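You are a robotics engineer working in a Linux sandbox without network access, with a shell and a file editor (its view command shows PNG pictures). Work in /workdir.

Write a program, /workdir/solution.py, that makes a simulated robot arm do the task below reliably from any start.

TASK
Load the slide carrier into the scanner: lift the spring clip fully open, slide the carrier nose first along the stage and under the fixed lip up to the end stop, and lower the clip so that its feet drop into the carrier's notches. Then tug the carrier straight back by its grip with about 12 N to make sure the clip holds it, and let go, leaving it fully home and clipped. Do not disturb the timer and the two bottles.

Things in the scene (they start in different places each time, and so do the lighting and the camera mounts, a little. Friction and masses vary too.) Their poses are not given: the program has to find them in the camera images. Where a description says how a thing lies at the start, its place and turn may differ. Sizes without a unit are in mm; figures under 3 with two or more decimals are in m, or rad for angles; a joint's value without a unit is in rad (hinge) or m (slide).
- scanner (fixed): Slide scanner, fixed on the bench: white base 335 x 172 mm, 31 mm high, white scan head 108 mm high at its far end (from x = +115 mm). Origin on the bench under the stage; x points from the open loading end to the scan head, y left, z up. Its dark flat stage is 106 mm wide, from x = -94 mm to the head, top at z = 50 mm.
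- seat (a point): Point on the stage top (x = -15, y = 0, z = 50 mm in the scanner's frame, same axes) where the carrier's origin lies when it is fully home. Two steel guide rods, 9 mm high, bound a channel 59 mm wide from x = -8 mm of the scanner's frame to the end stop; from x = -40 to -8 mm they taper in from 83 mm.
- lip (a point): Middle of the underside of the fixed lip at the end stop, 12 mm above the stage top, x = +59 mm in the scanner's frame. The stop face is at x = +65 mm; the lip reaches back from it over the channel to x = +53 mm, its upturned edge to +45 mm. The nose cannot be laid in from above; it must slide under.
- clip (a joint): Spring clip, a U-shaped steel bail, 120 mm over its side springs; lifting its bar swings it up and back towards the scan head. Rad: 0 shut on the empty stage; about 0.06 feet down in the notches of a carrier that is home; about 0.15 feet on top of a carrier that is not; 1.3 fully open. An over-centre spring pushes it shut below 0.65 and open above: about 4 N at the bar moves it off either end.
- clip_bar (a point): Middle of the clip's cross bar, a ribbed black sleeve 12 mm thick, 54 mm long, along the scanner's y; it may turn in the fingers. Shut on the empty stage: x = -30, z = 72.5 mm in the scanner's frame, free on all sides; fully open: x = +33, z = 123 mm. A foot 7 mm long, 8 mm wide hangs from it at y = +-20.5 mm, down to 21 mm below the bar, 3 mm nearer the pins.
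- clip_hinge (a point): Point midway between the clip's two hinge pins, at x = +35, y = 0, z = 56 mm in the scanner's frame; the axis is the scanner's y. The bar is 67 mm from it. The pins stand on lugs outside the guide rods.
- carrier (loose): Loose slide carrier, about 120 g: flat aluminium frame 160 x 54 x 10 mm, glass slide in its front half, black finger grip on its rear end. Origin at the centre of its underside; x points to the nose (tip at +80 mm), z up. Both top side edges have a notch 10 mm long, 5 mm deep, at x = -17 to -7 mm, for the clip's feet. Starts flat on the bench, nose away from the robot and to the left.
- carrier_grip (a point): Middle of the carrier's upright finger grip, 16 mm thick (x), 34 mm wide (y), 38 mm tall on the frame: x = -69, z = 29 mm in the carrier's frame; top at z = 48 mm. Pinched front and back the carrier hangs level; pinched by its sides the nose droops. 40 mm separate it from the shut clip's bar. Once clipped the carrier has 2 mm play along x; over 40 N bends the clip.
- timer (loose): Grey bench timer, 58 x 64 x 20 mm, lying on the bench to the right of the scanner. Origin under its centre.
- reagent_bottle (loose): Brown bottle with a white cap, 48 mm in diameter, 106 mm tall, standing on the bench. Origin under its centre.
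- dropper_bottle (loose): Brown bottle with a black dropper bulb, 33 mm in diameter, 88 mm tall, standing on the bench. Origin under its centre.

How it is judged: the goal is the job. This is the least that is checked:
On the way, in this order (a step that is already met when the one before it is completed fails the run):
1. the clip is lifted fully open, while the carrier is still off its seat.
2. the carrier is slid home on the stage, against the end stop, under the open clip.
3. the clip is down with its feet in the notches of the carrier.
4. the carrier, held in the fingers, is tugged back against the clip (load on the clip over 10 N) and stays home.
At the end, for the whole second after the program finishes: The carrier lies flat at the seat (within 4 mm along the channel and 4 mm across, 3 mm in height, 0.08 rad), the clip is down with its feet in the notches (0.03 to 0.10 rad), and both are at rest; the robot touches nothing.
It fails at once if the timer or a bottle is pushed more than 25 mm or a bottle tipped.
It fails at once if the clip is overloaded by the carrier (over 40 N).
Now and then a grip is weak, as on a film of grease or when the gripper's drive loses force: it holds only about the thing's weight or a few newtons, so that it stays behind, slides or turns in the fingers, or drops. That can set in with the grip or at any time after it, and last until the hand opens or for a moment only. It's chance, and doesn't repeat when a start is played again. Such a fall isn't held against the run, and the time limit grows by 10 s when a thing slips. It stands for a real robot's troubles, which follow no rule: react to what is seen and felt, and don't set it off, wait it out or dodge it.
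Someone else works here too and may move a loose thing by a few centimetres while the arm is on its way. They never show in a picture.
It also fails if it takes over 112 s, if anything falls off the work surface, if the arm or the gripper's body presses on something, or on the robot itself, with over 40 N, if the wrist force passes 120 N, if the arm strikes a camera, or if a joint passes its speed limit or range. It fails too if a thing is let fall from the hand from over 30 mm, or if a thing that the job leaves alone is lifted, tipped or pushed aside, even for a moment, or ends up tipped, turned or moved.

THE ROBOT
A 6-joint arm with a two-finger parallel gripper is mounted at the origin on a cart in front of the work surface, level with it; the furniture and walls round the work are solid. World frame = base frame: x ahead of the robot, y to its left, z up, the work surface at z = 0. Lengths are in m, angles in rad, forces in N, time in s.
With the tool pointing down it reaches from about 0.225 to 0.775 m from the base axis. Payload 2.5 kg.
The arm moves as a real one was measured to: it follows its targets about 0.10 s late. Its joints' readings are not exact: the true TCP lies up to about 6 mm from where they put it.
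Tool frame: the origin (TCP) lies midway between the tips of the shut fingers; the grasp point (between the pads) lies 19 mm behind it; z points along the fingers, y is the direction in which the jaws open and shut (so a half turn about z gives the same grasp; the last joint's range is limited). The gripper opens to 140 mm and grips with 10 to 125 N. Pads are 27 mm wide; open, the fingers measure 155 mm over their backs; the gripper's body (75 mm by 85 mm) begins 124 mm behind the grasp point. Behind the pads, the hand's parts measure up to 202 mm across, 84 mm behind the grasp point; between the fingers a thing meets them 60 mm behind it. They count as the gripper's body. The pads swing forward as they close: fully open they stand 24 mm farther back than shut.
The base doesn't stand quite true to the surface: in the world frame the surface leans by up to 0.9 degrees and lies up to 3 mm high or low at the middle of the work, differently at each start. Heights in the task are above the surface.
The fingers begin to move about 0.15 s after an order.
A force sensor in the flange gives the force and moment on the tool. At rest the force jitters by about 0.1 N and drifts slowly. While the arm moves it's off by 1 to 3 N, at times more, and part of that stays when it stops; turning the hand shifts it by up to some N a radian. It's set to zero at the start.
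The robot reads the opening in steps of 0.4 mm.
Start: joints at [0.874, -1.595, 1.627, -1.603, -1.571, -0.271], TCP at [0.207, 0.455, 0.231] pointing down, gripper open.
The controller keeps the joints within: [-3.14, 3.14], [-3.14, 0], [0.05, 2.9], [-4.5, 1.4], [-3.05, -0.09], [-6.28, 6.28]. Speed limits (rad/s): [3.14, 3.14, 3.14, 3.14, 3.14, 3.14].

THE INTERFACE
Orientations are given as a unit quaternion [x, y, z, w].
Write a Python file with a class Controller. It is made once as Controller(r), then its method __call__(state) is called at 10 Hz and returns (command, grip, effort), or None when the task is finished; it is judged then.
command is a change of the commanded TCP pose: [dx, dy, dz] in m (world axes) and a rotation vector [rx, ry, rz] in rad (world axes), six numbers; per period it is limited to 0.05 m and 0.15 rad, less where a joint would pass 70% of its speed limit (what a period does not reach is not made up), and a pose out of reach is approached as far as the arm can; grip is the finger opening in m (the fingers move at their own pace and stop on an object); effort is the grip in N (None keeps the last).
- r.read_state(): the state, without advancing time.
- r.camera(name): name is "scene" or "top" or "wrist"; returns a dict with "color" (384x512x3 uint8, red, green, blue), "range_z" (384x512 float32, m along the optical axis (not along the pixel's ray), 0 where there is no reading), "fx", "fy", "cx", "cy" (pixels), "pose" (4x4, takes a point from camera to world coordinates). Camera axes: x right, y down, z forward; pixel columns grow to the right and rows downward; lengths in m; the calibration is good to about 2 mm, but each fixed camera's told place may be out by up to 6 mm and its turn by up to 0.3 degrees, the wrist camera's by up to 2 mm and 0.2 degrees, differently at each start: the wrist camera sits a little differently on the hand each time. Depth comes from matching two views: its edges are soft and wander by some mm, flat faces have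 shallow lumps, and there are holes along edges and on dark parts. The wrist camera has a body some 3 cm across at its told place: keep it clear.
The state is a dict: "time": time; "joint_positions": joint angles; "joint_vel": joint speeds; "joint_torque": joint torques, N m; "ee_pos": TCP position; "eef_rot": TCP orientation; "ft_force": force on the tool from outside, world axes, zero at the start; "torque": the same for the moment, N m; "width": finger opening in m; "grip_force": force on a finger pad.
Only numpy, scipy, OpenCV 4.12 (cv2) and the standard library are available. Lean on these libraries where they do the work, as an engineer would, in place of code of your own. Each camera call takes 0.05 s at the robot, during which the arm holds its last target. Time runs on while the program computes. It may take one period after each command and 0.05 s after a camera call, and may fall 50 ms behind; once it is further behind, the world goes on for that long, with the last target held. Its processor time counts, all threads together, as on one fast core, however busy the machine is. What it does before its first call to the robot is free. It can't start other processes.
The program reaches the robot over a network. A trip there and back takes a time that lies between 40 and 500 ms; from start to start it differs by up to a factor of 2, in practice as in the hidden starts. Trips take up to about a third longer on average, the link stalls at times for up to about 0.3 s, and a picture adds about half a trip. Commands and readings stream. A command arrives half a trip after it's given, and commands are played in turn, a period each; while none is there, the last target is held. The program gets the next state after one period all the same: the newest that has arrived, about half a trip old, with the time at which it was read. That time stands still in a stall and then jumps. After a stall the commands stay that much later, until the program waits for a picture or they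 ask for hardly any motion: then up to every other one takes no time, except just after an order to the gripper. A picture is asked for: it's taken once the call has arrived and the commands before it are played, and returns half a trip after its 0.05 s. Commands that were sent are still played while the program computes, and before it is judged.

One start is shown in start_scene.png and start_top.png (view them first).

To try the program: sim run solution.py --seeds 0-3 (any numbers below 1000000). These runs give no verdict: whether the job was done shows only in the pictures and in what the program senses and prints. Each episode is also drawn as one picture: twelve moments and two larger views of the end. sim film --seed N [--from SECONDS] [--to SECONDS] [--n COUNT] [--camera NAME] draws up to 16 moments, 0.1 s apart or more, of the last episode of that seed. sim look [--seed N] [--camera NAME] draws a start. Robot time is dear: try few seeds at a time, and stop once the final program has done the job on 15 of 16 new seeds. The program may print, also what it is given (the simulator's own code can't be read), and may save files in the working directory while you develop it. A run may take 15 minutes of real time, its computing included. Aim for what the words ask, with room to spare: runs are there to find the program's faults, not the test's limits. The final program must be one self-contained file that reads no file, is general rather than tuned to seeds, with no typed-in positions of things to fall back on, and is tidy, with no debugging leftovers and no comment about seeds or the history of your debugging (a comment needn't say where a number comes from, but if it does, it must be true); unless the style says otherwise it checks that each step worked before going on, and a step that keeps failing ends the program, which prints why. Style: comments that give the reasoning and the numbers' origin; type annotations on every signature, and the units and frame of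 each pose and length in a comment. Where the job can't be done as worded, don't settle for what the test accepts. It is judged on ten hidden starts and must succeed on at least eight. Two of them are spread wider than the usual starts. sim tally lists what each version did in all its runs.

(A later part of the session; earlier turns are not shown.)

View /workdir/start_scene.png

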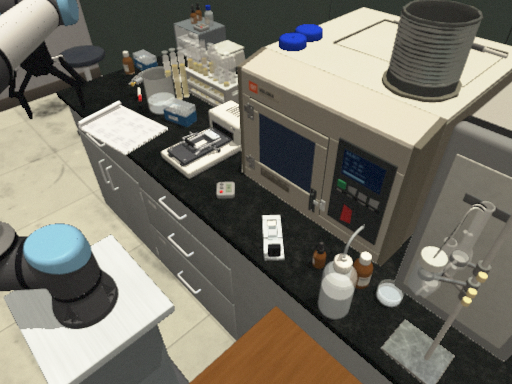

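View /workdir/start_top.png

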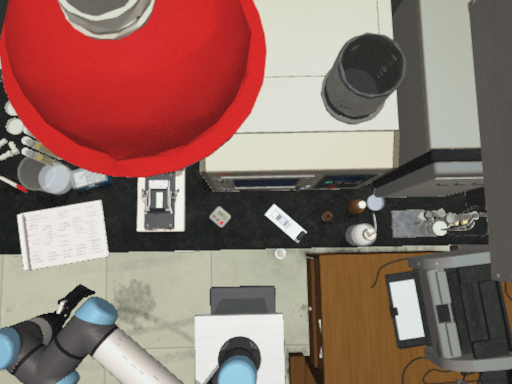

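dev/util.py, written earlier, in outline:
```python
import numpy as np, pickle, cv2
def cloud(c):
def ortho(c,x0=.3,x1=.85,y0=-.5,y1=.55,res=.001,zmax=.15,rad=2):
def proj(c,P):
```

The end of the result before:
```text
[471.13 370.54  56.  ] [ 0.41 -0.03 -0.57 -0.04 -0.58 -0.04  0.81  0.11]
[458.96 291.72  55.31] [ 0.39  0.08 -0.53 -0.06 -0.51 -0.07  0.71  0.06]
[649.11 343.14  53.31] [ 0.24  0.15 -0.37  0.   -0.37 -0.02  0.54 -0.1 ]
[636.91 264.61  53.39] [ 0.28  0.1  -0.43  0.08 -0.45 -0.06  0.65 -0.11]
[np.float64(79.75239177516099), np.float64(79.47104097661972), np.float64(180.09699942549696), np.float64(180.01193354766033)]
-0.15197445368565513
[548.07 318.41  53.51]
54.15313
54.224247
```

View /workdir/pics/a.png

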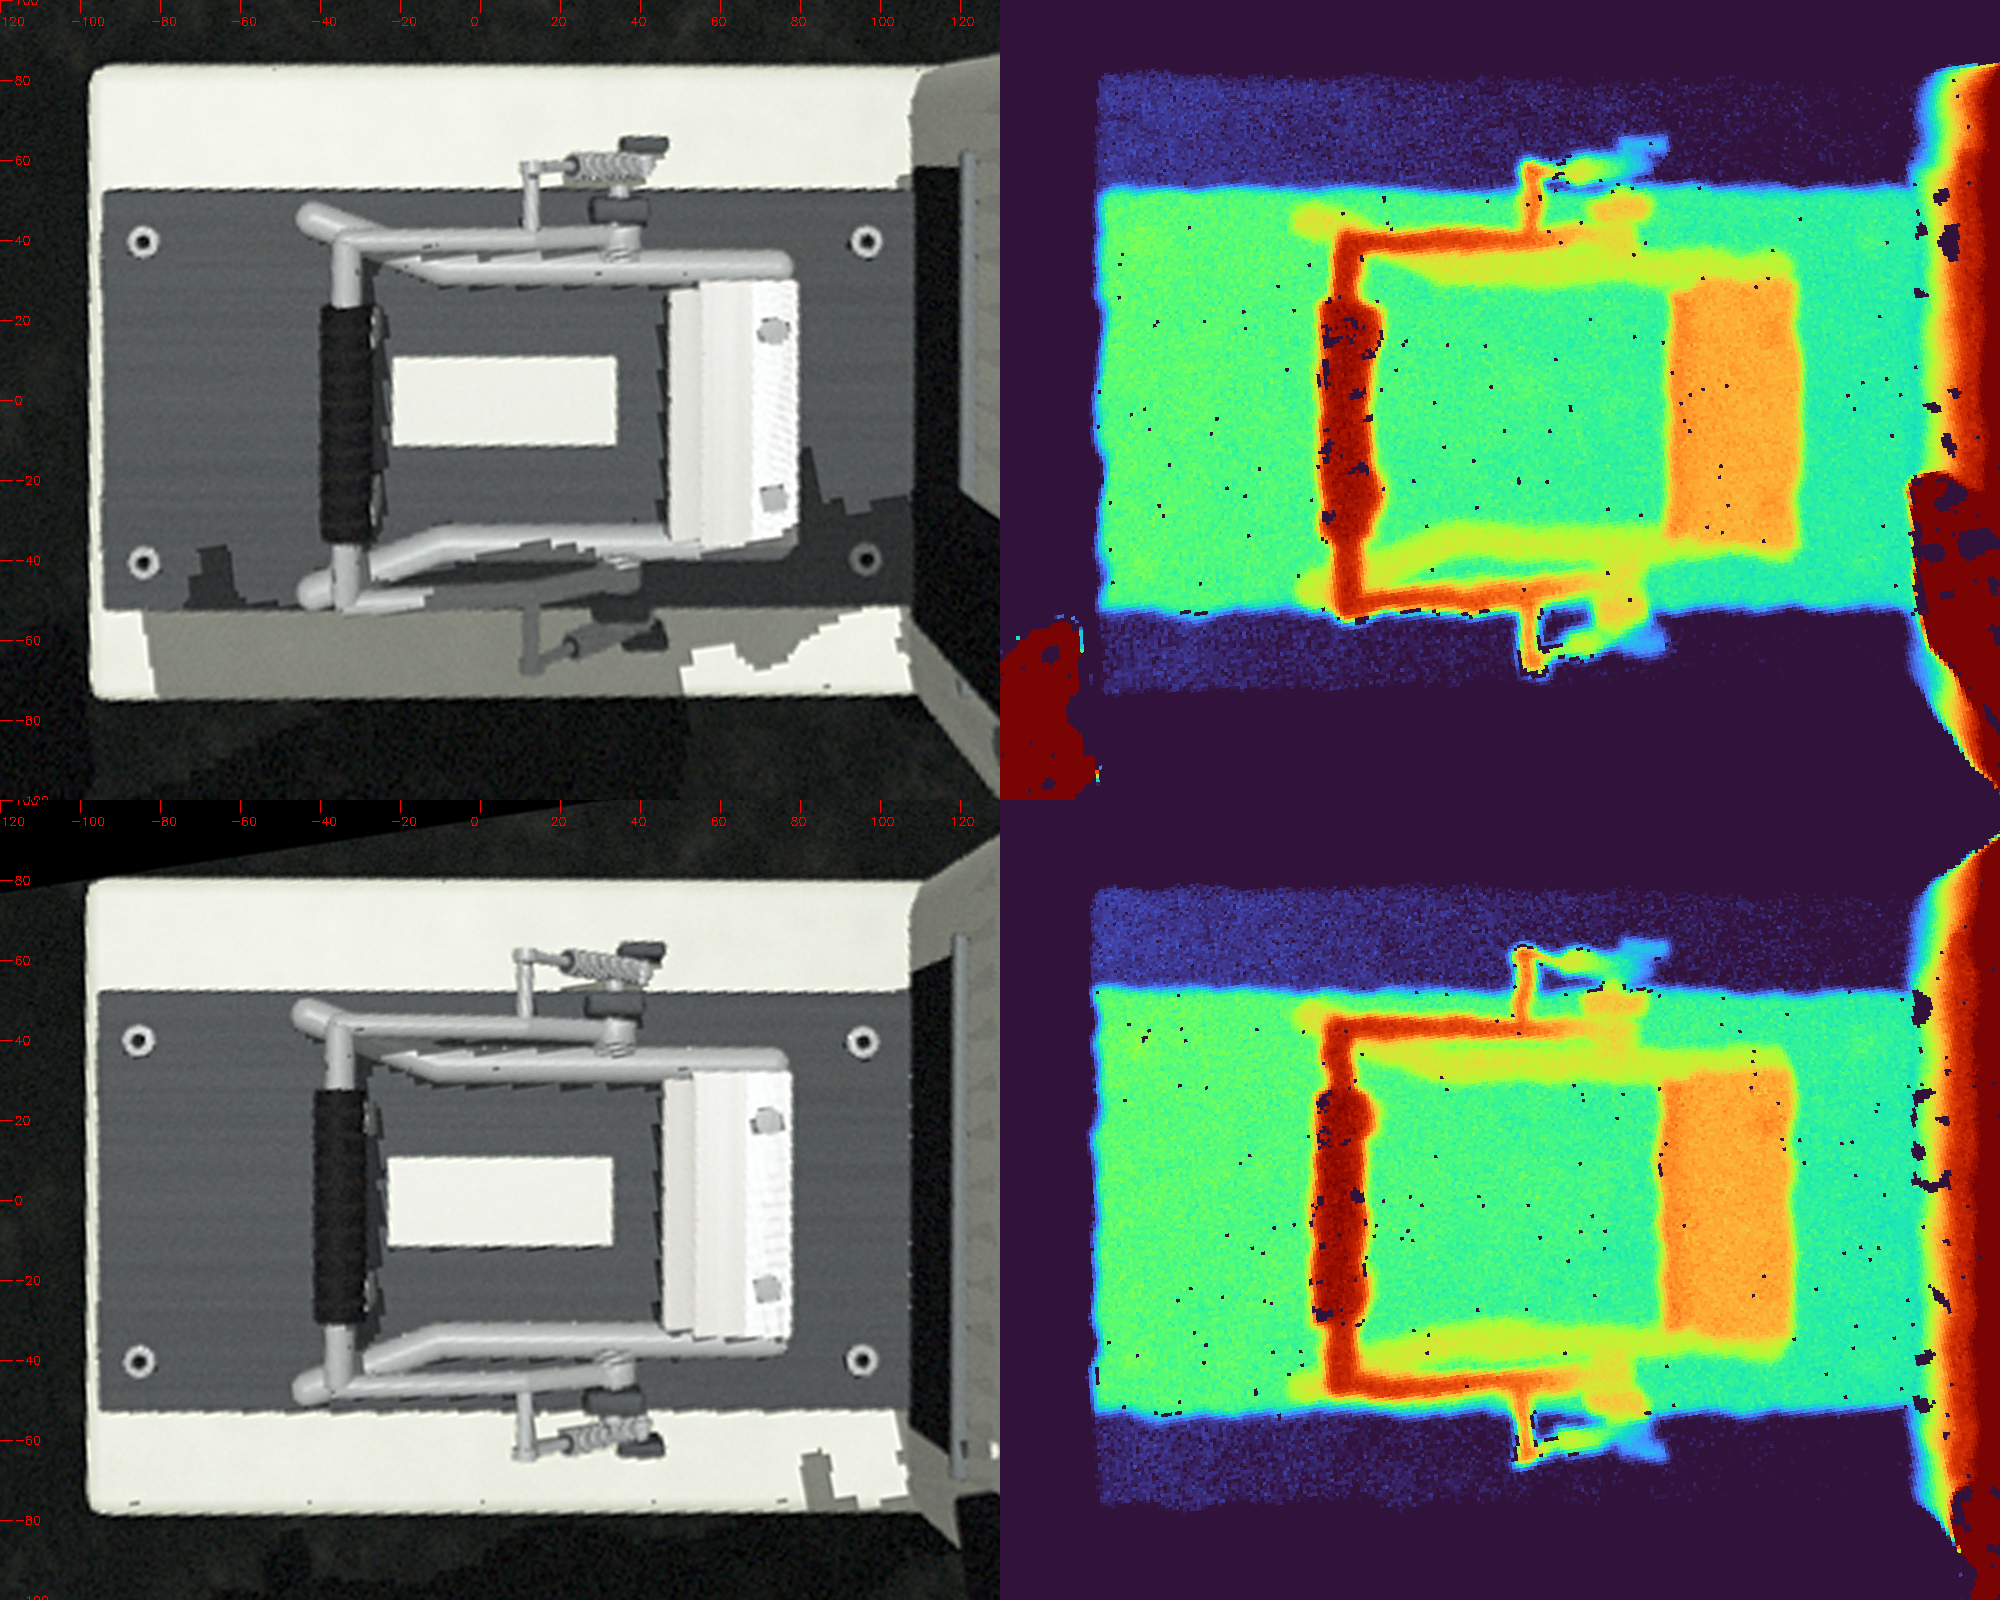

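```bash
cd /workdir; cat > dev/v4.py <<'E'
from util import *
np.set_printoptions(precision=2,suppress=True,linewidth=200)
log,pics=pickle.load(open(f'data/e1.pkl','rb'))
out=[]
for n in('c1','c2'):
    c=pics[n];P=cloud(c);m=(c['color'].min(2)>200)&(c['range_z']>0)&(abs(P[...,2]-.01)<.01)
    (x,y),(w,h),a=cv2.minAreaRect(P[m][:,:2].astype(np.float32));print(x,y,w,h,a,np.median(P[m][:,2]))
    yaw=np.radians(a if w>h else a-90)
    im,h,z=rect(c,(x,y,np.median(P[m][:,2])),yaw,(-.12,.12),(-.06,.06));out.append(np.hstack([im,h]))
cv2.imwrite('pics/a.png',np.vstack(out))
for st,p in log[::2]: print('%.2f'%st['time'],(st['ee_pos']-p)*1000,st['ft_force'],'%.1f'%(st['width']*1000))
c=pics['s1'];from scipy.spatial.transform import Rotation as R
T=np.eye(4);T[:3,:3]=R.from_quat(c['st']['eef_rot']).as_matrix();T[:3,3]=c['st']['ee_pos'];np.set_printoptions(precision=4);print(np.linalg.inv(T)@c['pose'])
E
python3 dev/v4.py
```

View /workdir/pics/a.png

```text
0.49905335903167725 -0.12870323657989502 0.16283799707889557 0.05553522706031799 33.444339752197266 0.008920424552743472
0.49914827942848206 -0.1279321014881134 0.1636744886636734 0.05503179132938385 33.13705062866211 0.009101484115766945
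0.00 [0. 0. 0.] [0. 0. 0.] 139.9
0.12 [-4.09  2.09  0.39] [-0.04 -0.04  0.06] 139.9
0.27 [-14.53   7.43   1.34] [-0.53 -0.07 -0.15] 139.9
0.53 [-22.41  11.46   2.04] [-0.96  0.45 -0.8 ] 139.9
0.70 [-32.34  16.57   2.96] [-1.65  0.38 -0.06] 139.9
0.92 [-37.01  18.98   3.38] [-1.22  0.09 -0.87] 139.9
1.10 [-43.94  22.55   4.02] [-1.3   0.5  -0.36] 139.9
1.32 [-44.71  22.99   4.04] [-2.59  0.64 -0.75] 139.9
1.50 [-48.96  25.17   4.48] [-1.75  1.4  -0.15] 139.9
1.73 [-44.86  23.08   4.12] [-1.94  1.23 -0.53] 139.9
1.92 [-45.62  23.43   4.17] [-2.02  0.53  0.27] 139.9
2.09 [-46.79  24.04   4.3 ] [-2.79  0.53 -0.42] 139.9
2.30 [-40.48  20.78   3.7 ] [-3.27  1.21  0.34] 139.9
2.50 [-33.79  17.34   3.09] [-3.73  0.17 -0.47] 139.9
2.72 [-23.72  12.15   2.14] [-3.45  1.32 -1.03] 139.9
2.92 [-14.13   7.21   1.26] [-3.14  0.35 -0.38] 139.9
3.10 [-4.69  2.37  0.39] [-3.43  0.58 -0.02] 139.9
3.33 [-0.11  0.03 -0.03] [-4.08  0.2  -0.17] 139.9
3.84 [ 0.01 -3.93 13.84] [-4.45  0.01  0.27] 139.9
4.02 [  0.22 -10.    35.38] [-4.13  0.58  1.04] 139.9
4.24 [ 0.16 -8.74 30.73] [-3.55 -0.67  0.84] 139.9
4.42 [-0.06 -3.63 12.56] [-4.27  0.33  0.28] 139.9
4.64 [-0.15 -0.13  0.19] [-3.74 -0.16 -0.08] 139.9
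5.14 [0.   0.01 0.01] [-3.98 -0.09  0.09] 139.9
5.33 [0.01 0.01 0.02] [-3.91 -0.13 -0.1 ] 128.1
5.53 [-0.02  0.01  0.01] [-3.91 -0.14 -0.22] 78.2
5.72 [-0.    0.01  0.  ] [-3.95 -0.13  0.27] 40.1
5.93 [-0.   -0.01 -0.  ] [-3.91  0.15  0.04] 40.1
6.13 [0.01 0.   0.01] [-4.   -0.11  0.2 ] 40.1
6.29 [-0.    0.01  0.  ] [-3.99 -0.27  0.12] 40.1
6.53 [-0.    0.01  0.01] [-4.02 -0.04  0.05] 40.1
6.74 [ 0.01 -0.01  0.02] [-3.97  0.02  0.15] 40.1
7.24 [-0.    0.01  0.  ] [-3.81  0.    0.18] 40.1
7.42 [-0.    0.01  0.01] [-4.09 -0.03 -0.04] 28.0
7.64 [-0.01  0.   -0.01] [-3.81  0.01  0.21] 0.0
7.84 [0.   0.01 0.  ] [-3.83 -0.11  0.2 ] 0.0
8.04 [-0.    0.   -0.01] [-4.02  0.05  0.1 ] 0.0
8.24 [0.01 0.   0.01] [-3.93 -0.03  0.28] 0.0
8.76 [-0.    5.2  -1.04] [-3.84  0.06  0.21] 0.0
8.94 [-0.04 29.72 -5.99] [-4.24  0.7  -0.25] 0.0
9.15 [ 0.03 24.65 -4.96] [-3.26 -1.19  0.41] 45.4
9.36 [ 0.14  3.87 -0.65] [-3.41  0.43 -0.04] 97.5
9.88 [ 2.34  1.16 -1.39] [-3.71  0.26 -0.45] 139.9
10.07 [ 16.76   8.38 -10.13] [-3.73  0.33 -0.36] 139.9
10.26 [ 32.82  16.39 -19.89] [-3.86  0.45 -1.1 ] 139.9
10.45 [ 39.25  19.59 -23.55] [-3.42  1.04 -0.98] 139.9
10.68 [ 30.93  15.4  -18.4 ] [-3.2  -0.24  0.63] 139.9
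10.87 [16.78  8.34 -9.83] [-4.28 -0.54 -0.32] 139.9
11.07 [ 2.66  5.91 -0.73] [-3.57  0.07 -0.45] 139.9
11.28 [ 0.44 15.45  1.63] [-4.24  0.46 -0.58] 125.9
11.45 [ 0.67 27.34  2.75] [-3.88  0.3  -1.08] 82.4
11.67 [ 0.93 35.    3.59] [-4.24 -0.19  0.23] 49.9
11.87 [ 1.16 42.02  4.34] [-5.58  0.03 -0.22] 49.9
12.07 [ 1.34 47.29  4.88] [-4.55 -0.15 -0.39] 49.9
12.26 [ 1.49 52.24  5.39] [-5.66  1.12 -0.23] 49.9
12.47 [ 1.53 52.54  5.43] [-6.53  0.82  0.29] 49.9
12.67 [ 1.58 52.52  5.46] [-7.41 -1.27 -0.5 ] 49.9
12.85 [ 1.55 53.88  5.54] [-7.72 -1.13  0.06] 49.9
13.05 [ 1.45 50.2   5.11] [-7.27 -2.07  0.08] 49.9
13.27 [ 1.21 41.92  4.31] [-8.55 -1.39 -0.39] 49.9
13.47 [ 0.99 34.85  3.57] [-8.88 -2.2   0.34] 49.9
13.68 [ 0.7  25.05  2.56] [-8.22 -2.63  0.15] 49.9
13.84 [ 0.47 17.46  1.78] [-9.16 -3.53  0.12] 49.9
14.06 [0.11 4.61 0.47] [-8.95 -2.64  0.  ] 49.9
14.26 [-0.02  0.2  -0.01] [-9.   -3.38 -0.22] 49.9
14.78 [ 2.34  3.13 12.5 ] [-9.06 -3.16 -0.03] 49.9
15.00 [ 6.17  7.91 32.2 ] [-9.08 -3.54  0.47] 49.9
15.21 [ 6.59  8.47 34.34] [-9.12 -3.78  0.57] 49.9
15.39 [ 3.96  5.17 20.8 ] [-8.35 -4.24  0.4 ] 49.9
15.59 [0.37 0.77 2.61] [-8.55 -4.05 -0.09] 49.9
[[ 0.0012 -0.9729 -0.2312  0.0784]
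 [ 1.      0.0016 -0.0014  0.0133]
 [ 0.0017 -0.2312  0.9729 -0.2241]
 [ 0.      0.      0.      1.    ]]
```

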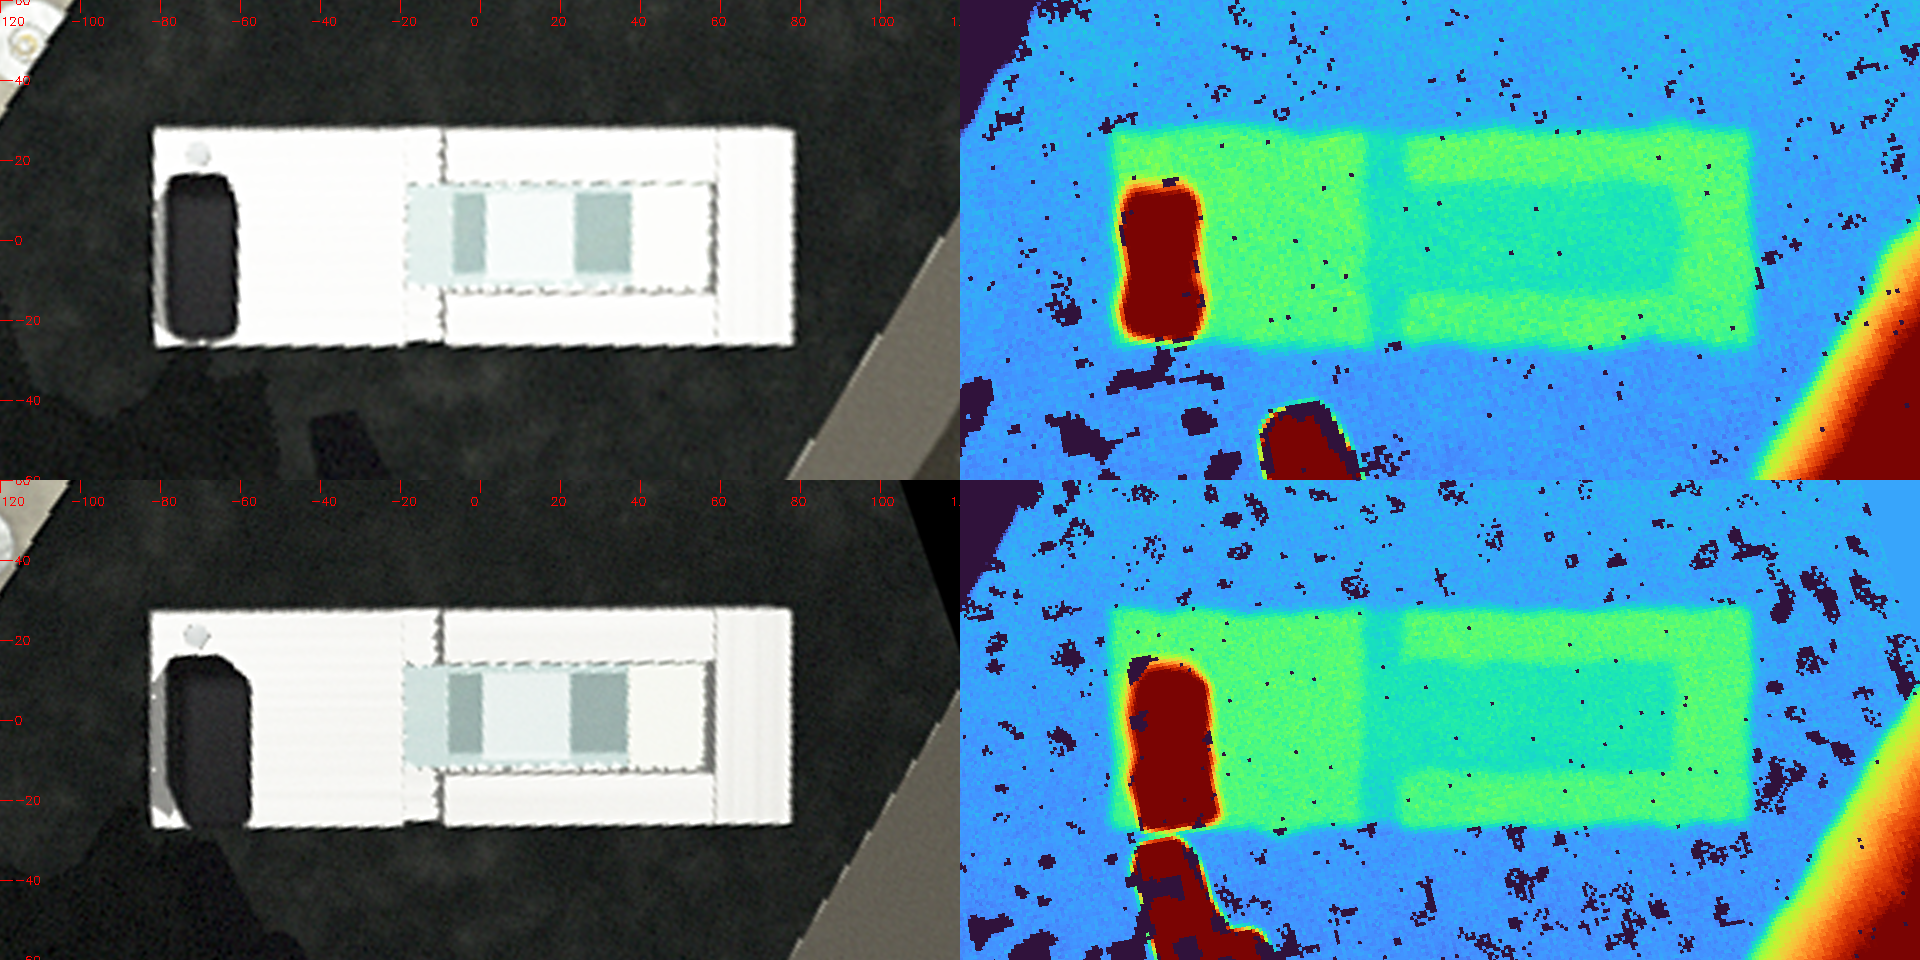

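```bash
cd /workdir; cat > dev/p1.py <<'E'
"""Load the slide carrier into the scanner, clip it down and tug-test it.

Conventions: lengths in m, angles in rad, forces in N, times in s. A pose is a 4x4 matrix that takes
points from a thing's own frame to the world frame, unless its comment names another frame.

The fixed cameras only say where to look. Everything that is touched is measured with the wrist
camera from close by, so the error of the joint readings is common to the camera and the fingers
and drops out. Depth gives height and tilt; the sharp colour edges give place and turn.
"""
from __future__ import annotations

from typing import Any, Generator, Optional, Sequence

import cv2
import numpy as np
from scipy.ndimage import gaussian_filter1d, map_coordinates
from scipy.optimize import least_squares
from scipy.spatial.transform import Rotation

Array = np.ndarray
Box = tuple[float, float, float, float]  # x from, x to, y from, y to; m, in a thing's frame
Patch = tuple[Box, float]  # a box and its weight in a template
Edge = tuple[float, float, float, float]  # x, y of its start and of its end; the bright side is on its left
Order = tuple[Array, float, float]  # pose change, finger opening (m), effort (N)
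Steps = Generator[Order, None, Any]

# Scanner; m, scanner frame. From the task's description unless noted.
STAGE_Z = 0.050
SEAT = np.array([-0.015, 0.0, STAGE_Z])
HINGE = np.array([0.035, 0.0, 0.056])
BAR_SHUT = np.array([-0.030, 0.0, 0.0725])
BAR_RADIUS = 0.006
CLIP_OPEN = 1.3  # rad
CLIP_LATCHED = 0.06  # rad
# The base's near end (x = -0.100) and the white window in the stage were measured in wrist pictures.
BASE_BOX = (-0.100, 0.235, -0.086, 0.086)
STAGE_BOX = (-0.094, 0.115, -0.053, 0.053)
HEAD_BOX = (0.115, 0.235, -0.086, 0.086)
BARE_STAGE = [(-0.078, -0.050, -0.046, 0.046), (-0.015, 0.038, -0.022, 0.022), (0.085, 0.104, -0.030, 0.030)]
STAGE_EDGES = [(-0.090, 0.053, 0.000, 0.053), (0.055, 0.053, 0.100, 0.053),
               (0.000, -0.053, -0.090, -0.053), (0.100, -0.053, 0.055, -0.053),
               (-0.094, -0.048, -0.094, 0.048),
               (0.032, 0.011, -0.020, 0.011), (-0.020, -0.011, 0.032, -0.011),
               (0.034, -0.009, 0.034, 0.009), (-0.022, 0.009, -0.022, -0.009)]

# Carrier; m, carrier frame. From the task's description unless noted.
FRAME_TOP = 0.010
FRAME_BOX = (-0.080, 0.080, -0.027, 0.027)
GRIP_BOX = (-0.077, -0.061, -0.017, 0.017)
GRIP_X = -0.069
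GRIP_TOP = 0.048
GRIP_THICKNESS = 0.016
# The parts of the frame's top that the grip, the notches and the slide's recess leave flat, as seen in wrist pictures.
BARE_FRAME = [(-0.055, -0.022, -0.023, 0.023), (-0.002, 0.076, 0.018, 0.024),
              (-0.002, 0.076, -0.024, -0.018), (0.064, 0.076, -0.024, 0.024)]
FRAME_EDGES = [(0.077, 0.027, -0.004, 0.027), (-0.020, 0.027, -0.077, 0.027),
               (-0.004, -0.027, 0.077, -0.027), (-0.055, -0.027, -0.020, -0.027),
               (0.080, -0.024, 0.080, 0.024), (-0.080, 0.025, -0.080, 0.012)]


class Failure(Exception):
    """A step that can't be made to work."""


# ---------------------------------------------------------------------------------------- geometry

def pose(xyz: Sequence[float] = (0, 0, 0), rotvec: Sequence[float] = (0, 0, 0)) -> Array:
    """The pose with origin xyz (m) and rotation vector rotvec (rad), both in its parent's frame."""
    result = np.eye(4)
    result[:3, :3] = Rotation.from_rotvec(rotvec).as_matrix()
    result[:3, 3] = xyz
    return result


def apply(frame: Array, points: Array) -> Array:
    """Points (m, ... x 3) taken from a frame to its parent."""
    return points @ frame[:3, :3].T + frame[:3, 3]


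def relative(frame: Array, other: Array) -> Array:
    """The pose `other` as seen from `frame`; both are given in the same parent frame."""
    return np.linalg.inv(frame) @ other


def turn_of(frame: Array) -> Array:
    """A pose's rotation vector (rad, parent's axes)."""
    return Rotation.from_matrix(frame[:3, :3]).as_rotvec()


def yaw_of(frame: Array) -> float:
    """The heading (rad) of a pose's x axis in its parent's frame."""
    return float(np.arctan2(frame[1, 0], frame[0, 0]))


def inside(points: Array, box: Box) -> Array:
    """Which points (m, in the box's frame) lie over the box."""
    x, y = points[..., 0], points[..., 1]
    return (x > box[0]) & (x < box[1]) & (y > box[2]) & (y < box[3])


def grown(box: Box, margin: float) -> Box:
    """The box with a margin (m) all round."""
    return box[0] - margin, box[1] + margin, box[2] - margin, box[3] + margin


def bar_at(angle: float) -> Array:
    """The middle of the clip's bar (m, scanner frame) at a clip angle (rad)."""
    return apply(pose(HINGE, (0, angle, 0)), BAR_SHUT - HINGE)


# -------------------------------------------------------------------------------------- perception

class Picture:
    """One camera picture with its depth as points."""

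    def __init__(self, raw: dict[str, Any]) -> None:
        self.pose = raw["pose"]  # camera to world
        self.focal = np.array([raw["fx"], raw["fy"]])  # pixels
        self.centre = np.array([raw["cx"], raw["cy"]])  # pixels
        self.grey = cv2.cvtColor(raw["color"], cv2.COLOR_RGB2GRAY).astype(np.float32)
        row, column = np.nonzero(raw["range_z"] > 0)
        depth = raw["range_z"][row, column, None]
        rays = (np.c_[column, row] - self.centre) / self.focal
        self.points = apply(self.pose, np.hstack([rays * depth, depth]))  # m, world
        self.shades = self.grey[row, column]  # grey value of each point

    def shade_at(self, points: Array) -> Array:
        """The grey values where points (m, world) appear; NaN outside the picture."""
        local = apply(np.linalg.inv(self.pose), points)
        pixel = local[..., :2] / local[..., 2:] * self.focal + self.centre
        return map_coordinates(self.grey, [pixel[..., 1], pixel[..., 0]], order=1, cval=np.nan)


class Grid:
    """Square cells over a box in the world's xy plane; rows run along x, columns along y."""

    def __init__(self, box: Box, cell: float) -> None:
        self.cell = cell  # m
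        self.edges = [np.arange(box[0], box[1], cell), np.arange(box[2], box[3], cell)]  # m, world
        self.xy = np.stack(np.meshgrid(*[e[:-1] + cell / 2 for e in self.edges], indexing="ij"), -1)  # m, world

    def mean(self, points: Array, values: Array) -> Array:
        """Per cell the mean value of the points (m, world) over it; 0 where there are none."""
        shape = self.xy.shape[:2]
        index = np.floor((points[:, :2] - [e[0] for e in self.edges]) / self.cell).astype(int)
        keep = ((index >= 0) & (index < shape)).all(1)
        flat = np.ravel_multi_index(index[keep].T, shape)
        size = shape[0] * shape[1]
        total, count = np.bincount(flat, values[keep], size), np.bincount(flat, minlength=size)
        return (total / np.maximum(count, 1)).reshape(shape)

    def match(self, layers: list[tuple[Array, list[Patch]]], yaws: Array) -> tuple[Array, float]:
        """Slide and turn templates over their maps. Later patches of a template cover earlier ones.

        Returns the best pose (at world z = 0) and its score, which is 1 for a perfect match.
        """
        reach = max(np.hypot(np.abs(box[:2]).max(), np.abs(box[2:]).max()) for _, t in layers for box, _ in t)
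        axis = np.arange(-int(reach / self.cell), int(reach / self.cell) + 1) * self.cell
        offsets = np.stack(np.meshgrid(axis, axis, indexing="ij"), -1)
        best, best_score = np.eye(4), -np.inf
        for yaw in yaws:
            local = offsets @ pose(rotvec=(0, 0, yaw))[:2, :2]
            score, weight = 0.0, 0.0
            for values, template in layers:
                kernel = np.zeros(local.shape[:2], np.float32)
                for box, value in template:
                    kernel[inside(local, box)] = value
                score += cv2.filter2D(values.astype(np.float32), -1, kernel, borderType=cv2.BORDER_CONSTANT)
                weight += np.abs(kernel).sum()
            peak = np.unravel_index(np.argmax(score), score.shape)
            if score[peak] / weight > best_score:
                best, best_score = pose((*self.xy[peak], 0), (0, 0, yaw)), score[peak] / weight
        return best, float(best_score)


def around(frame: Array, radius: float) -> Box:
    """The world box within a radius (m) of a pose's origin."""
    return grown((frame[0, 3], frame[0, 3], frame[1, 3], frame[1, 3]), radius)


def match_scanner(points: Array, grid: Grid, yaws: Array) -> tuple[Array, float]:
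    """The scanner's rough pose and score from its three steps of height in points (m, world)."""
    points = points[(points[:, 2] > -0.02) & (points[:, 2] < 0.135)]  # what hangs above it says nothing
    levels = ((0.020, [(grown(BASE_BOX, 0.025), -2), (BASE_BOX, 1)]),  # each height lies between two steps
              (0.042, [(grown(BASE_BOX, 0.010), -1), (STAGE_BOX, 1), (HEAD_BOX, 1)]),
              (0.088, [(BASE_BOX, -1), (HEAD_BOX, 1)]))
    return grid.match([(grid.mean(points, np.sign(points[:, 2] - z)), template) for z, template in levels], yaws)


def match_carrier(picture: Picture, grid: Grid, yaws: Array) -> tuple[Array, float]:
    """The rough pose and score of the carrier on the bench: a bright, low plate with a dark grip at one end."""
    shade = picture.shade_at(np.dstack([grid.xy, np.full(grid.xy.shape[:2], FRAME_TOP)]))
    bright = np.nan_to_num(np.clip((shade - 90) / 30, -1, 1))  # the bench is about 35, the frame over 200
    off_level = grid.mean(picture.points, (np.abs(picture.points[:, 2] - 0.025) > 0.05).astype(float))
    bright[cv2.dilate(off_level, np.ones((3, 3))) > 0.5] = 0  # floor and tall things are neither
    return grid.match([(bright, [(grown(FRAME_BOX, 0.012), -1), (FRAME_BOX, 1), (GRIP_BOX, -2)])], yaws)


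def fit_face(points: Array, frame: Array, boxes: list[Box], height: float, reach: float) -> Optional[Array]:
    """The pose raised and tilted so that its face at z = height (m, own frame) lies in the points (m, world).

    Only points over the boxes and within reach (m) of the face count. None if there are too few.
    """
    local = apply(np.linalg.inv(frame), points)
    local = local[np.abs(local[:, 2] - height) < reach]
    local = local[np.any([inside(local, box) for box in boxes], 0)]
    if len(local) < 150:
        return None
    design, rise = np.c_[local[:, :2], np.ones(len(local))], local[:, 2] - height
    residual = rise - np.median(rise)
    for _ in range(8):  # Cauchy weights at the depth's noise, about 1 mm
        weight = 1 / np.hypot(1, residual / 0.001)
        plane = np.linalg.lstsq(design * weight[:, None], rise * weight, rcond=None)[0]
        residual = rise - design @ plane
    tilt = np.arctan([plane[1], -plane[0], 0])
    return frame @ pose((0, 0, height + plane[2]), tilt) @ pose((0, 0, -height))


def fit_edges(picture: Picture, frame: Array, edges: list[Edge], height: float, reach: float) -> tuple[Array, float]:
    """The pose slid and turned so that its edges at z = height (m, own frame) lie on the picture's.

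    Each is looked for within reach (m). Also returns the share of the outline found within 0.8 mm, about a pixel.
    """
    spots, normals = [], []  # m, own frame; normals point to the bright side
    for x0, y0, x1, y1 in edges:
        length = np.hypot(x1 - x0, y1 - y0)
        count = int(length / 0.0015) + 1
        spots.append(np.linspace((x0, y0, height), (x1, y1, height), count))
        normals.append(np.tile(np.array([y0 - y1, x1 - x0, 0]) / length, (count, 1)))
    spots, normals = np.vstack(spots), np.vstack(normals)
    step = 0.0002
    across = np.arange(-reach, reach + step / 2, step)
    profiles = picture.shade_at(apply(frame, spots[:, None] + across[:, None] * normals[:, None]))
    slopes = np.nan_to_num(gaussian_filter1d(profiles, 2.5, axis=1, order=1, mode="nearest"))
    found = slopes.max(1) > 2.0  # a rise of about 15 grey levels; the noise is about 3
    if found.sum() < 20:
        return frame, 0.0
    shift = across[slopes.argmax(1)][found]
    design = np.c_[normals[:, :2], np.cross(spots, normals)[:, 2]][found]
    fit = least_squares(lambda move: design @ move - shift, np.zeros(3), jac=lambda _: design,
                        loss="cauchy", f_scale=0.0006, x_scale=[1, 1, 15], gtol=1e-12)
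    share = np.sum(np.abs(fit.fun) < 0.0008) / len(spots)
    return frame @ pose((*fit.x[:2], 0), (0, 0, fit.x[2])), float(share)


def refine(picture: Picture, points: Array, frame: Array, boxes: list[Box], edges: list[Edge],
           height: float) -> Optional[Array]:
    """A rough pose made exact by a flat face at z = height (m, own frame) and its edges; None if they don't fit."""
    share = 0.0
    for depth_reach, edge_reach in ((0.015, 0.006), (0.004, 0.003), (0.003, 0.002)):
        frame = fit_face(points, frame, boxes, height, depth_reach)
        if frame is None:
            return None
        frame, share = fit_edges(picture, frame, edges, height, edge_reach)
    picture.share = share
    return frame if share > 0.5 else None


def measure_scanner(picture: Picture, guess: Array) -> Optional[Array]:
    """The scanner's pose from a wrist picture of its empty stage."""
    rough, _ = match_scanner(picture.points, Grid(around(guess, 0.24), 0.003), yaw_of(guess) + np.linspace(-0.12, 0.12, 9))
    return refine(picture, picture.points, rough, BARE_STAGE, STAGE_EDGES, STAGE_Z)


def measure_carrier(picture: Picture, guess: Array) -> Optional[Array]:
    """The carrier's pose from a wrist picture, given a guess that is good to about 5 mm."""
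    return refine(picture, picture.points[picture.shades > 70], guess, BARE_FRAME, FRAME_EDGES, FRAME_TOP)


def measure_clip(picture: Picture, scanner: Array) -> Optional[float]:
    """The clip's angle (rad): the one at which the bar's sleeve meets the most depth points."""
    local = apply(np.linalg.inv(scanner), picture.points[picture.shades < 60])
    local = local[(np.abs(local[:, 1]) < 0.024) & (local[:, 2] > 0.068)][:, [0, 2]]
    local = local[np.abs(np.linalg.norm(local - HINGE[[0, 2]], axis=1) - 0.067) < 0.010]
    eye = relative(scanner, picture.pose)[[0, 2], 3]
    angles = np.arange(-0.06, 1.40, 0.005)
    scores = []
    for bar in Rotation.from_rotvec(np.outer(angles, [0, 1, 0])).apply(BAR_SHUT - HINGE) + HINGE:
        spokes = local - bar[[0, 2]]
        misfit = np.linalg.norm(spokes, axis=1) - BAR_RADIUS
        scores.append(np.exp(-(misfit / 0.0015) ** 2)[spokes @ (eye - bar[[0, 2]]) > 0].sum())
    picture.cs = max(scores)
    return float(angles[np.argmax(scores)]) if max(scores) > 60 else None
E
cat > dev/t1.py <<'E'
from p1 import *
import pickle,time
np.set_printoptions(precision=4,suppress=True,linewidth=200)
for k in range(6):
    d=pickle.load(open(f'data/start{k}.pkl','rb'));t=time.process_time()
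    top,sc=Picture(d['top']),Picture(d['scene'])
    g=Grid((.2,.95,-.7,.7),.005)
    S,s=match_scanner(np.vstack([top.points,sc.points]),g,np.arange(-.8,.81,.05));t1=time.process_time()
    C,c=match_carrier(top,Grid((.2,.8,-.7,.7),.004),np.arange(-np.pi,np.pi,.1));t2=time.process_time()
    C2,c2=match_carrier(sc,Grid((.2,.8,-.7,.7),.004),np.arange(-np.pi,np.pi,.1))
    print(k,S[:2,3],'%.2f %.2f'%(yaw_of(S),s),C[:2,3],'%.2f %.2f'%(yaw_of(C),c),C2[:2,3],'%.2f %.2f'%(yaw_of(C2),c2),t1-t,t2-t1)
    if k==0:S0,C0=S,C
log,pics=pickle.load(open(f'data/e1.pkl','rb'))
for n in('s1','s2','s3','s4','s5'):
    t=time.process_time();p=Picture(pics[n]);S=measure_scanner(p,S0);print(n,S[:3,3],turn_of(S),p.share,measure_clip(p,S),p.cs,time.process_time()-t)
for n in('c1','c2'):
    t=time.process_time();p=Picture(pics[n]);C,c=match_carrier(p,Grid(around(C0,.17),.002),yaw_of(C0)+np.arange(-.5,.5,.05));C=measure_carrier(p,C);print(n,c,C[:3,3],turn_of(C),p.share,time.process_time()-t)
E
OMP_NUM_THREADS=1 OPENBLAS_NUM_THREADS=1 python3 dev/t1.py
```

```text
0 [0.5825 0.3075] 0.05 0.58 [ 0.486 -0.166] 0.76 0.79 [ 0.498 -0.146] -2.34 0.70 2.2546431570000003 1.5997381160000002
1 [0.5475 0.3225] -0.15 0.65 [ 0.502 -0.134] 0.56 0.78 [ 0.514 -0.122] 0.56 0.63 2.606382952999999 1.6141401900000005
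2 [0.5275 0.3125] -0.20 0.63 [0.506 0.386] -0.14 0.59 [ 0.514 -0.01 ] -2.54 0.61 2.186737000999999 1.1084074390000005
3 [0.5475 0.3175] 0.15 0.65 [ 0.49 -0.05] 0.56 0.72 [ 0.502 -0.054] 0.56 0.64 1.6727674210000032 1.332291927
4 [0.5225 0.2475] -0.15 0.64 [ 0.47 -0.05] 0.66 0.76 [ 0.49  -0.034] -2.44 0.67 2.5296107479999996 1.6001813819999988
5 [0.5625 0.3075] -0.05 0.65 [ 0.478 -0.222] 0.56 0.80 [ 0.498 -0.21 ] -2.54 0.69 1.9260374670000004 1.319607482000002
s1 [0.5463 0.319  0.0034] [ 0.0079  0.0145 -0.1524] 0.9387755102040817 -0.010000000000000023 397.8846139648573 1.0603034580000035
s2 [0.5318 0.3212 0.0035] [ 0.0064  0.0143 -0.1524] 0.5889212827988338 None 0.13785994359955597 0.6241657790000019
s3 [0.5427 0.3196 0.0033] [ 0.0081  0.0141 -0.1525] 0.6938775510204082 0.014999999999999958 304.4803884906129 0.6913893660000028
s4 [0.5355 0.3207 0.0034] [ 0.0079  0.0142 -0.1524] 0.6443148688046647 0.05999999999999994 75.81896181091139 0.6508639839999972
s5 [0.5409 0.3196 0.0035] [ 0.0084  0.0139 -0.1527] 0.749271137026239 0.029999999999999957 289.61723225140236 0.6702498280000029
c1 0.7835636138916016 [ 0.4968 -0.1288 -0.0004] [0.0161 0.0052 0.5841] 1.0 0.33760311999999715
c2 0.827281653881073 [ 0.4966 -0.1286 -0.0004] [0.0116 0.0034 0.5845] 1.0 0.3401164050000034
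```

```bash
cd /workdir; cat > dev/t2.py <<'E'
from p1 import *
import pickle,time
out=[]
for k in range(6):
    d=pickle.load(open(f'data/start{k}.pkl','rb'));picture=Picture(d['top'])
    grid=Grid((.3,.75,-.6,.6),.004)
    shade = picture.shade_at(np.dstack([grid.xy, np.full(grid.xy.shape[:2], FRAME_TOP)]))
    bright = np.nan_to_num(np.clip((shade - 90) / 30, -1, 1))  # the bench is about 35, the frame over 200
    off_level = grid.mean(picture.points, (np.abs(picture.points[:, 2] - 0.025) > 0.05).astype(float))
    bright[cv2.dilate(off_level, np.ones((3, 3))) > 0.5] = 0
    out.append(np.hstack([shade[::-1,::-1],bright[::-1,::-1]*127+127]))
cv2.imwrite('pics/a.png',cv2.resize(np.nan_to_num(np.vstack(out)).astype(np.uint8),None,fx=2,fy=2,interpolation=0))
E
python3 dev/t2.py
```

View /workdir/pics/a.png

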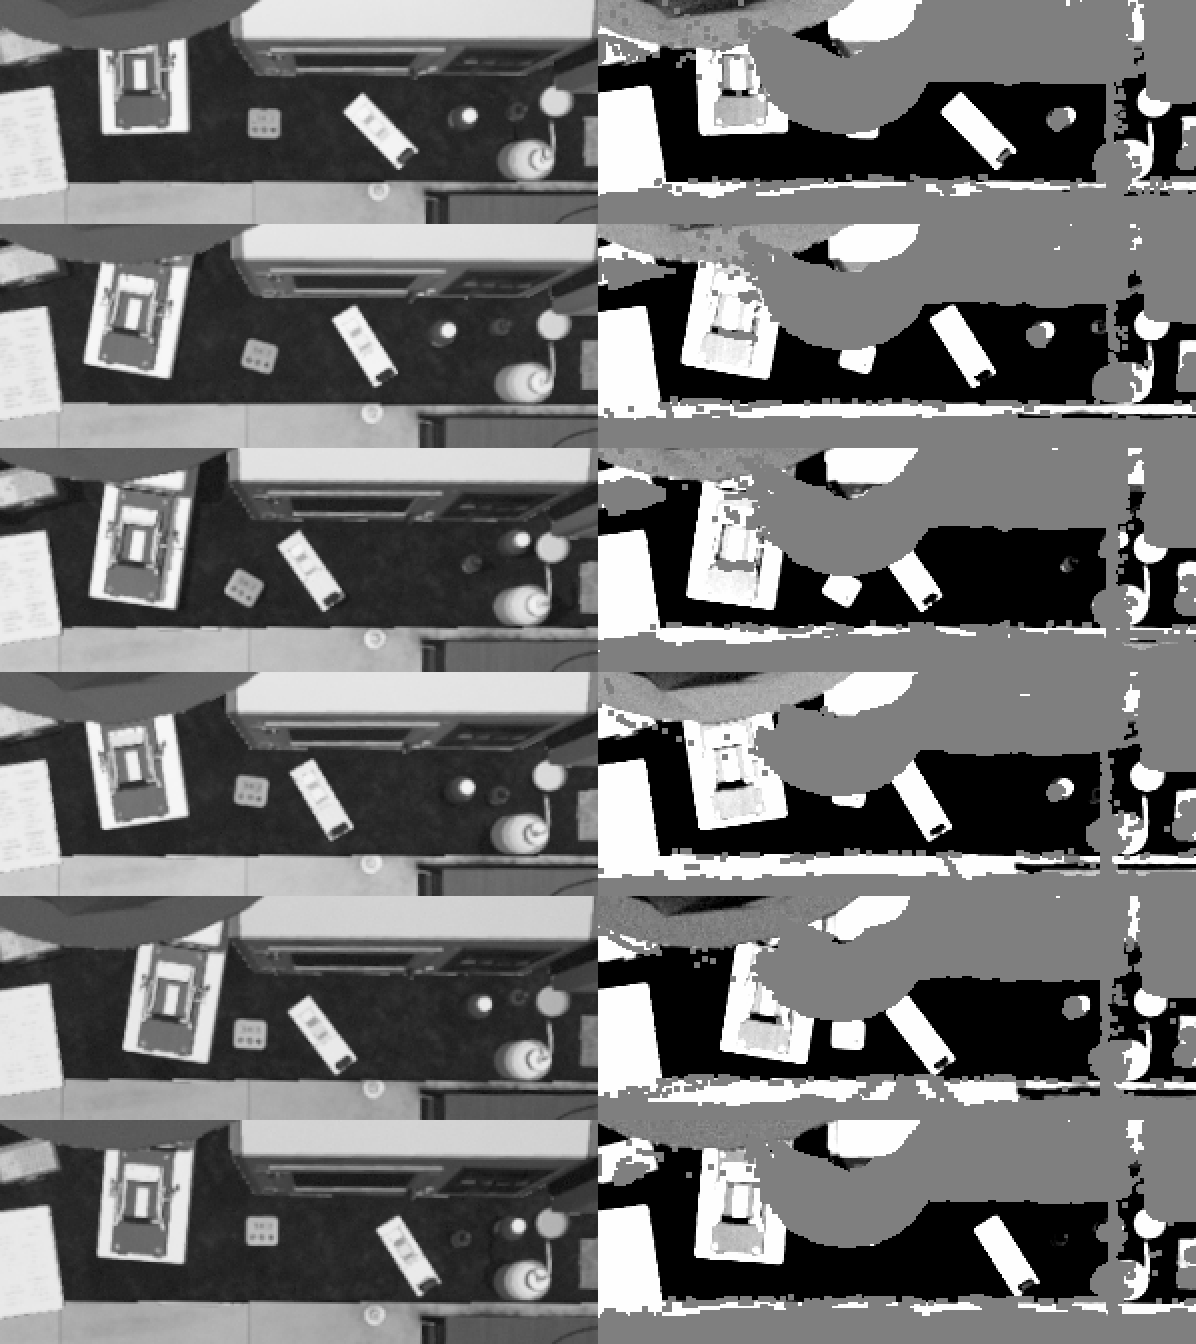

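```bash
cd /workdir; python3 - <<'E'
s=open('dev/p1.py').read()
s=s.replace('''        self.shades = self.grey[row, column]  # grey value of each point

    def shade_at(self, points: Array) -> Array:
        """The grey values where points (m, world) appear; NaN outside the picture."""
''','''        self.shades = self.grey[row, column]  # grey value of each point
        self.heights = np.full(self.grey.shape, np.nan)  # m, world z of each pixel
        self.heights[row, column] = self.points[:, 2]

    def sample(self, image: Array, points: Array) -> Array:
        """The values of one of this picture's images where points (m, world) appear; NaN outside it."""
''').replace("map_coordinates(self.grey,","map_coordinates(image,").replace("picture.shade_at(apply","picture.sample(picture.grey, apply")
a=s.index("    shade = picture.shade_at(np.dstack");b=s.index("    return grid.match([(bright")
s=s[:a]+'''    cells = np.dstack([grid.xy, np.full(grid.xy.shape[:2], FRAME_TOP)])
    bright = np.nan_to_num(np.clip((picture.sample(picture.grey, cells) - 90) / 30, -1, 1))  # bench 35, frame over 200
    bright[np.abs(picture.sample(picture.heights, cells) - 0.025) > 0.05] = 0  # the floor and tall things say nothing
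    bright[inside(apply(np.linalg.inv(scanner), cells), grown(BASE_BOX, 0.01))] = 0  # nor does the white scanner
'''+s[b:]
s=s.replace("def match_carrier(picture: Picture, grid","def match_carrier(picture: Picture, scanner: Array, grid")
s=s.replace("match_scanner(picture.points, Grid(around(guess, 0.24), 0.003), yaw_of(guess) + np.linspace(-0.12, 0.12, 9))","match_scanner(picture.points[::3], Grid(around(guess, 0.20), 0.004), yaw_of(guess) + np.linspace(-0.12, 0.12, 9))")
s=s.replace('''    share = 0.0
    for depth''','''    points = points[inside(points, around(frame, 0.12))]
    share = 0.0
    for depth''')
open('dev/p1.py','w').write(s)
s=open('dev/t1.py').read()
s=s.replace("Grid((.2,.95,-.7,.7),.005)","Grid((.2,.95,-.7,.7),.008)").replace("np.arange(-.8,.81,.05)","np.arange(-.7,.71,.07)").replace("(top,Grid((.2,.8,-.7,.7),.004),np.arange(-np.pi,np.pi,.1)","(top,S,Grid((.2,.8,-.7,.7),.005),np.arange(-.4,2,.1)").replace("(sc,Grid((.2,.8,-.7,.7),.004),np.arange(-np.pi,np.pi,.1)","(sc,S,Grid((.2,.8,-.7,.7),.005),np.arange(-.4,2,.1)").replace("k==0","k==1").replace("match_carrier(p,","match_carrier(p,S,")
open('dev/t1.py','w').write(s)
E
OMP_NUM_THREADS=1 OPENBLAS_NUM_THREADS=1 python3 dev/t1.py
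```

```text
0 [0.58  0.312] 0.00 0.65 [ 0.4875 -0.1625] 0.80 0.76 [ 0.4825 -0.1625] 0.80 0.69 1.0029047070000001 0.5339334820000001
1 [0.548 0.32 ] -0.14 0.70 [ 0.5025 -0.1375] 0.60 0.77 [ 0.5075 -0.1275] 0.60 0.63 1.0482896899999998 0.4964710290000003
2 [0.524 0.312] -0.14 0.68 [ 0.5025 -0.0275] 0.60 0.80 [ 0.5025 -0.0175] 0.60 0.67 0.9225155680000006 0.4075385529999993
3 [0.548 0.32 ] 0.14 0.73 [ 0.4925 -0.0475] 0.50 0.82 [ 0.5025 -0.0525] 0.50 0.64 0.6699221979999992 0.3995401850000002
4 [0.524 0.248] -0.14 0.67 [ 0.4675 -0.0475] 0.70 0.77 [ 0.4875 -0.0375] 0.60 0.65 0.6455722870000002 0.4088925270000008
5 [0.564 0.304] -0.07 0.70 [ 0.4775 -0.2225] 0.60 0.80 [ 0.4775 -0.2225] 0.60 0.72 0.641951186 0.3735145049999993
s1 [0.546  0.319  0.0034] [ 0.0083  0.0145 -0.1524] 0.967930029154519 -0.010000000000000023 401.49903463710325 0.40281359199999933
s2 [0.5427 0.3196 0.0033] [ 0.0072  0.0148 -0.1528] 0.7055393586005831 0.014999999999999958 289.08826618062704 0.4095985940000002
s3 [0.5427 0.3196 0.0033] [ 0.0082  0.0141 -0.1527] 0.6967930029154519 0.014999999999999958 305.05165701914694 0.38394654700000075
s4 [0.5427 0.3196 0.0033] [ 0.0079  0.014  -0.1523] 0.717201166180758 0.014999999999999958 314.8764455157616 0.40172464300000144
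s5 [0.5409 0.3195 0.0035] [ 0.0084  0.0139 -0.1527] 0.749271137026239 0.029999999999999957 290.5202703592644 0.3896897080000006
c1 0.9277652502059937 [ 0.4968 -0.1288 -0.0004] [0.016  0.0051 0.584 ] 1.0 0.3057405500000012
c2 0.9023482203483582 [ 0.4966 -0.1286 -0.0004] [0.0117 0.0034 0.5845] 1.0 0.3207134059999994
```

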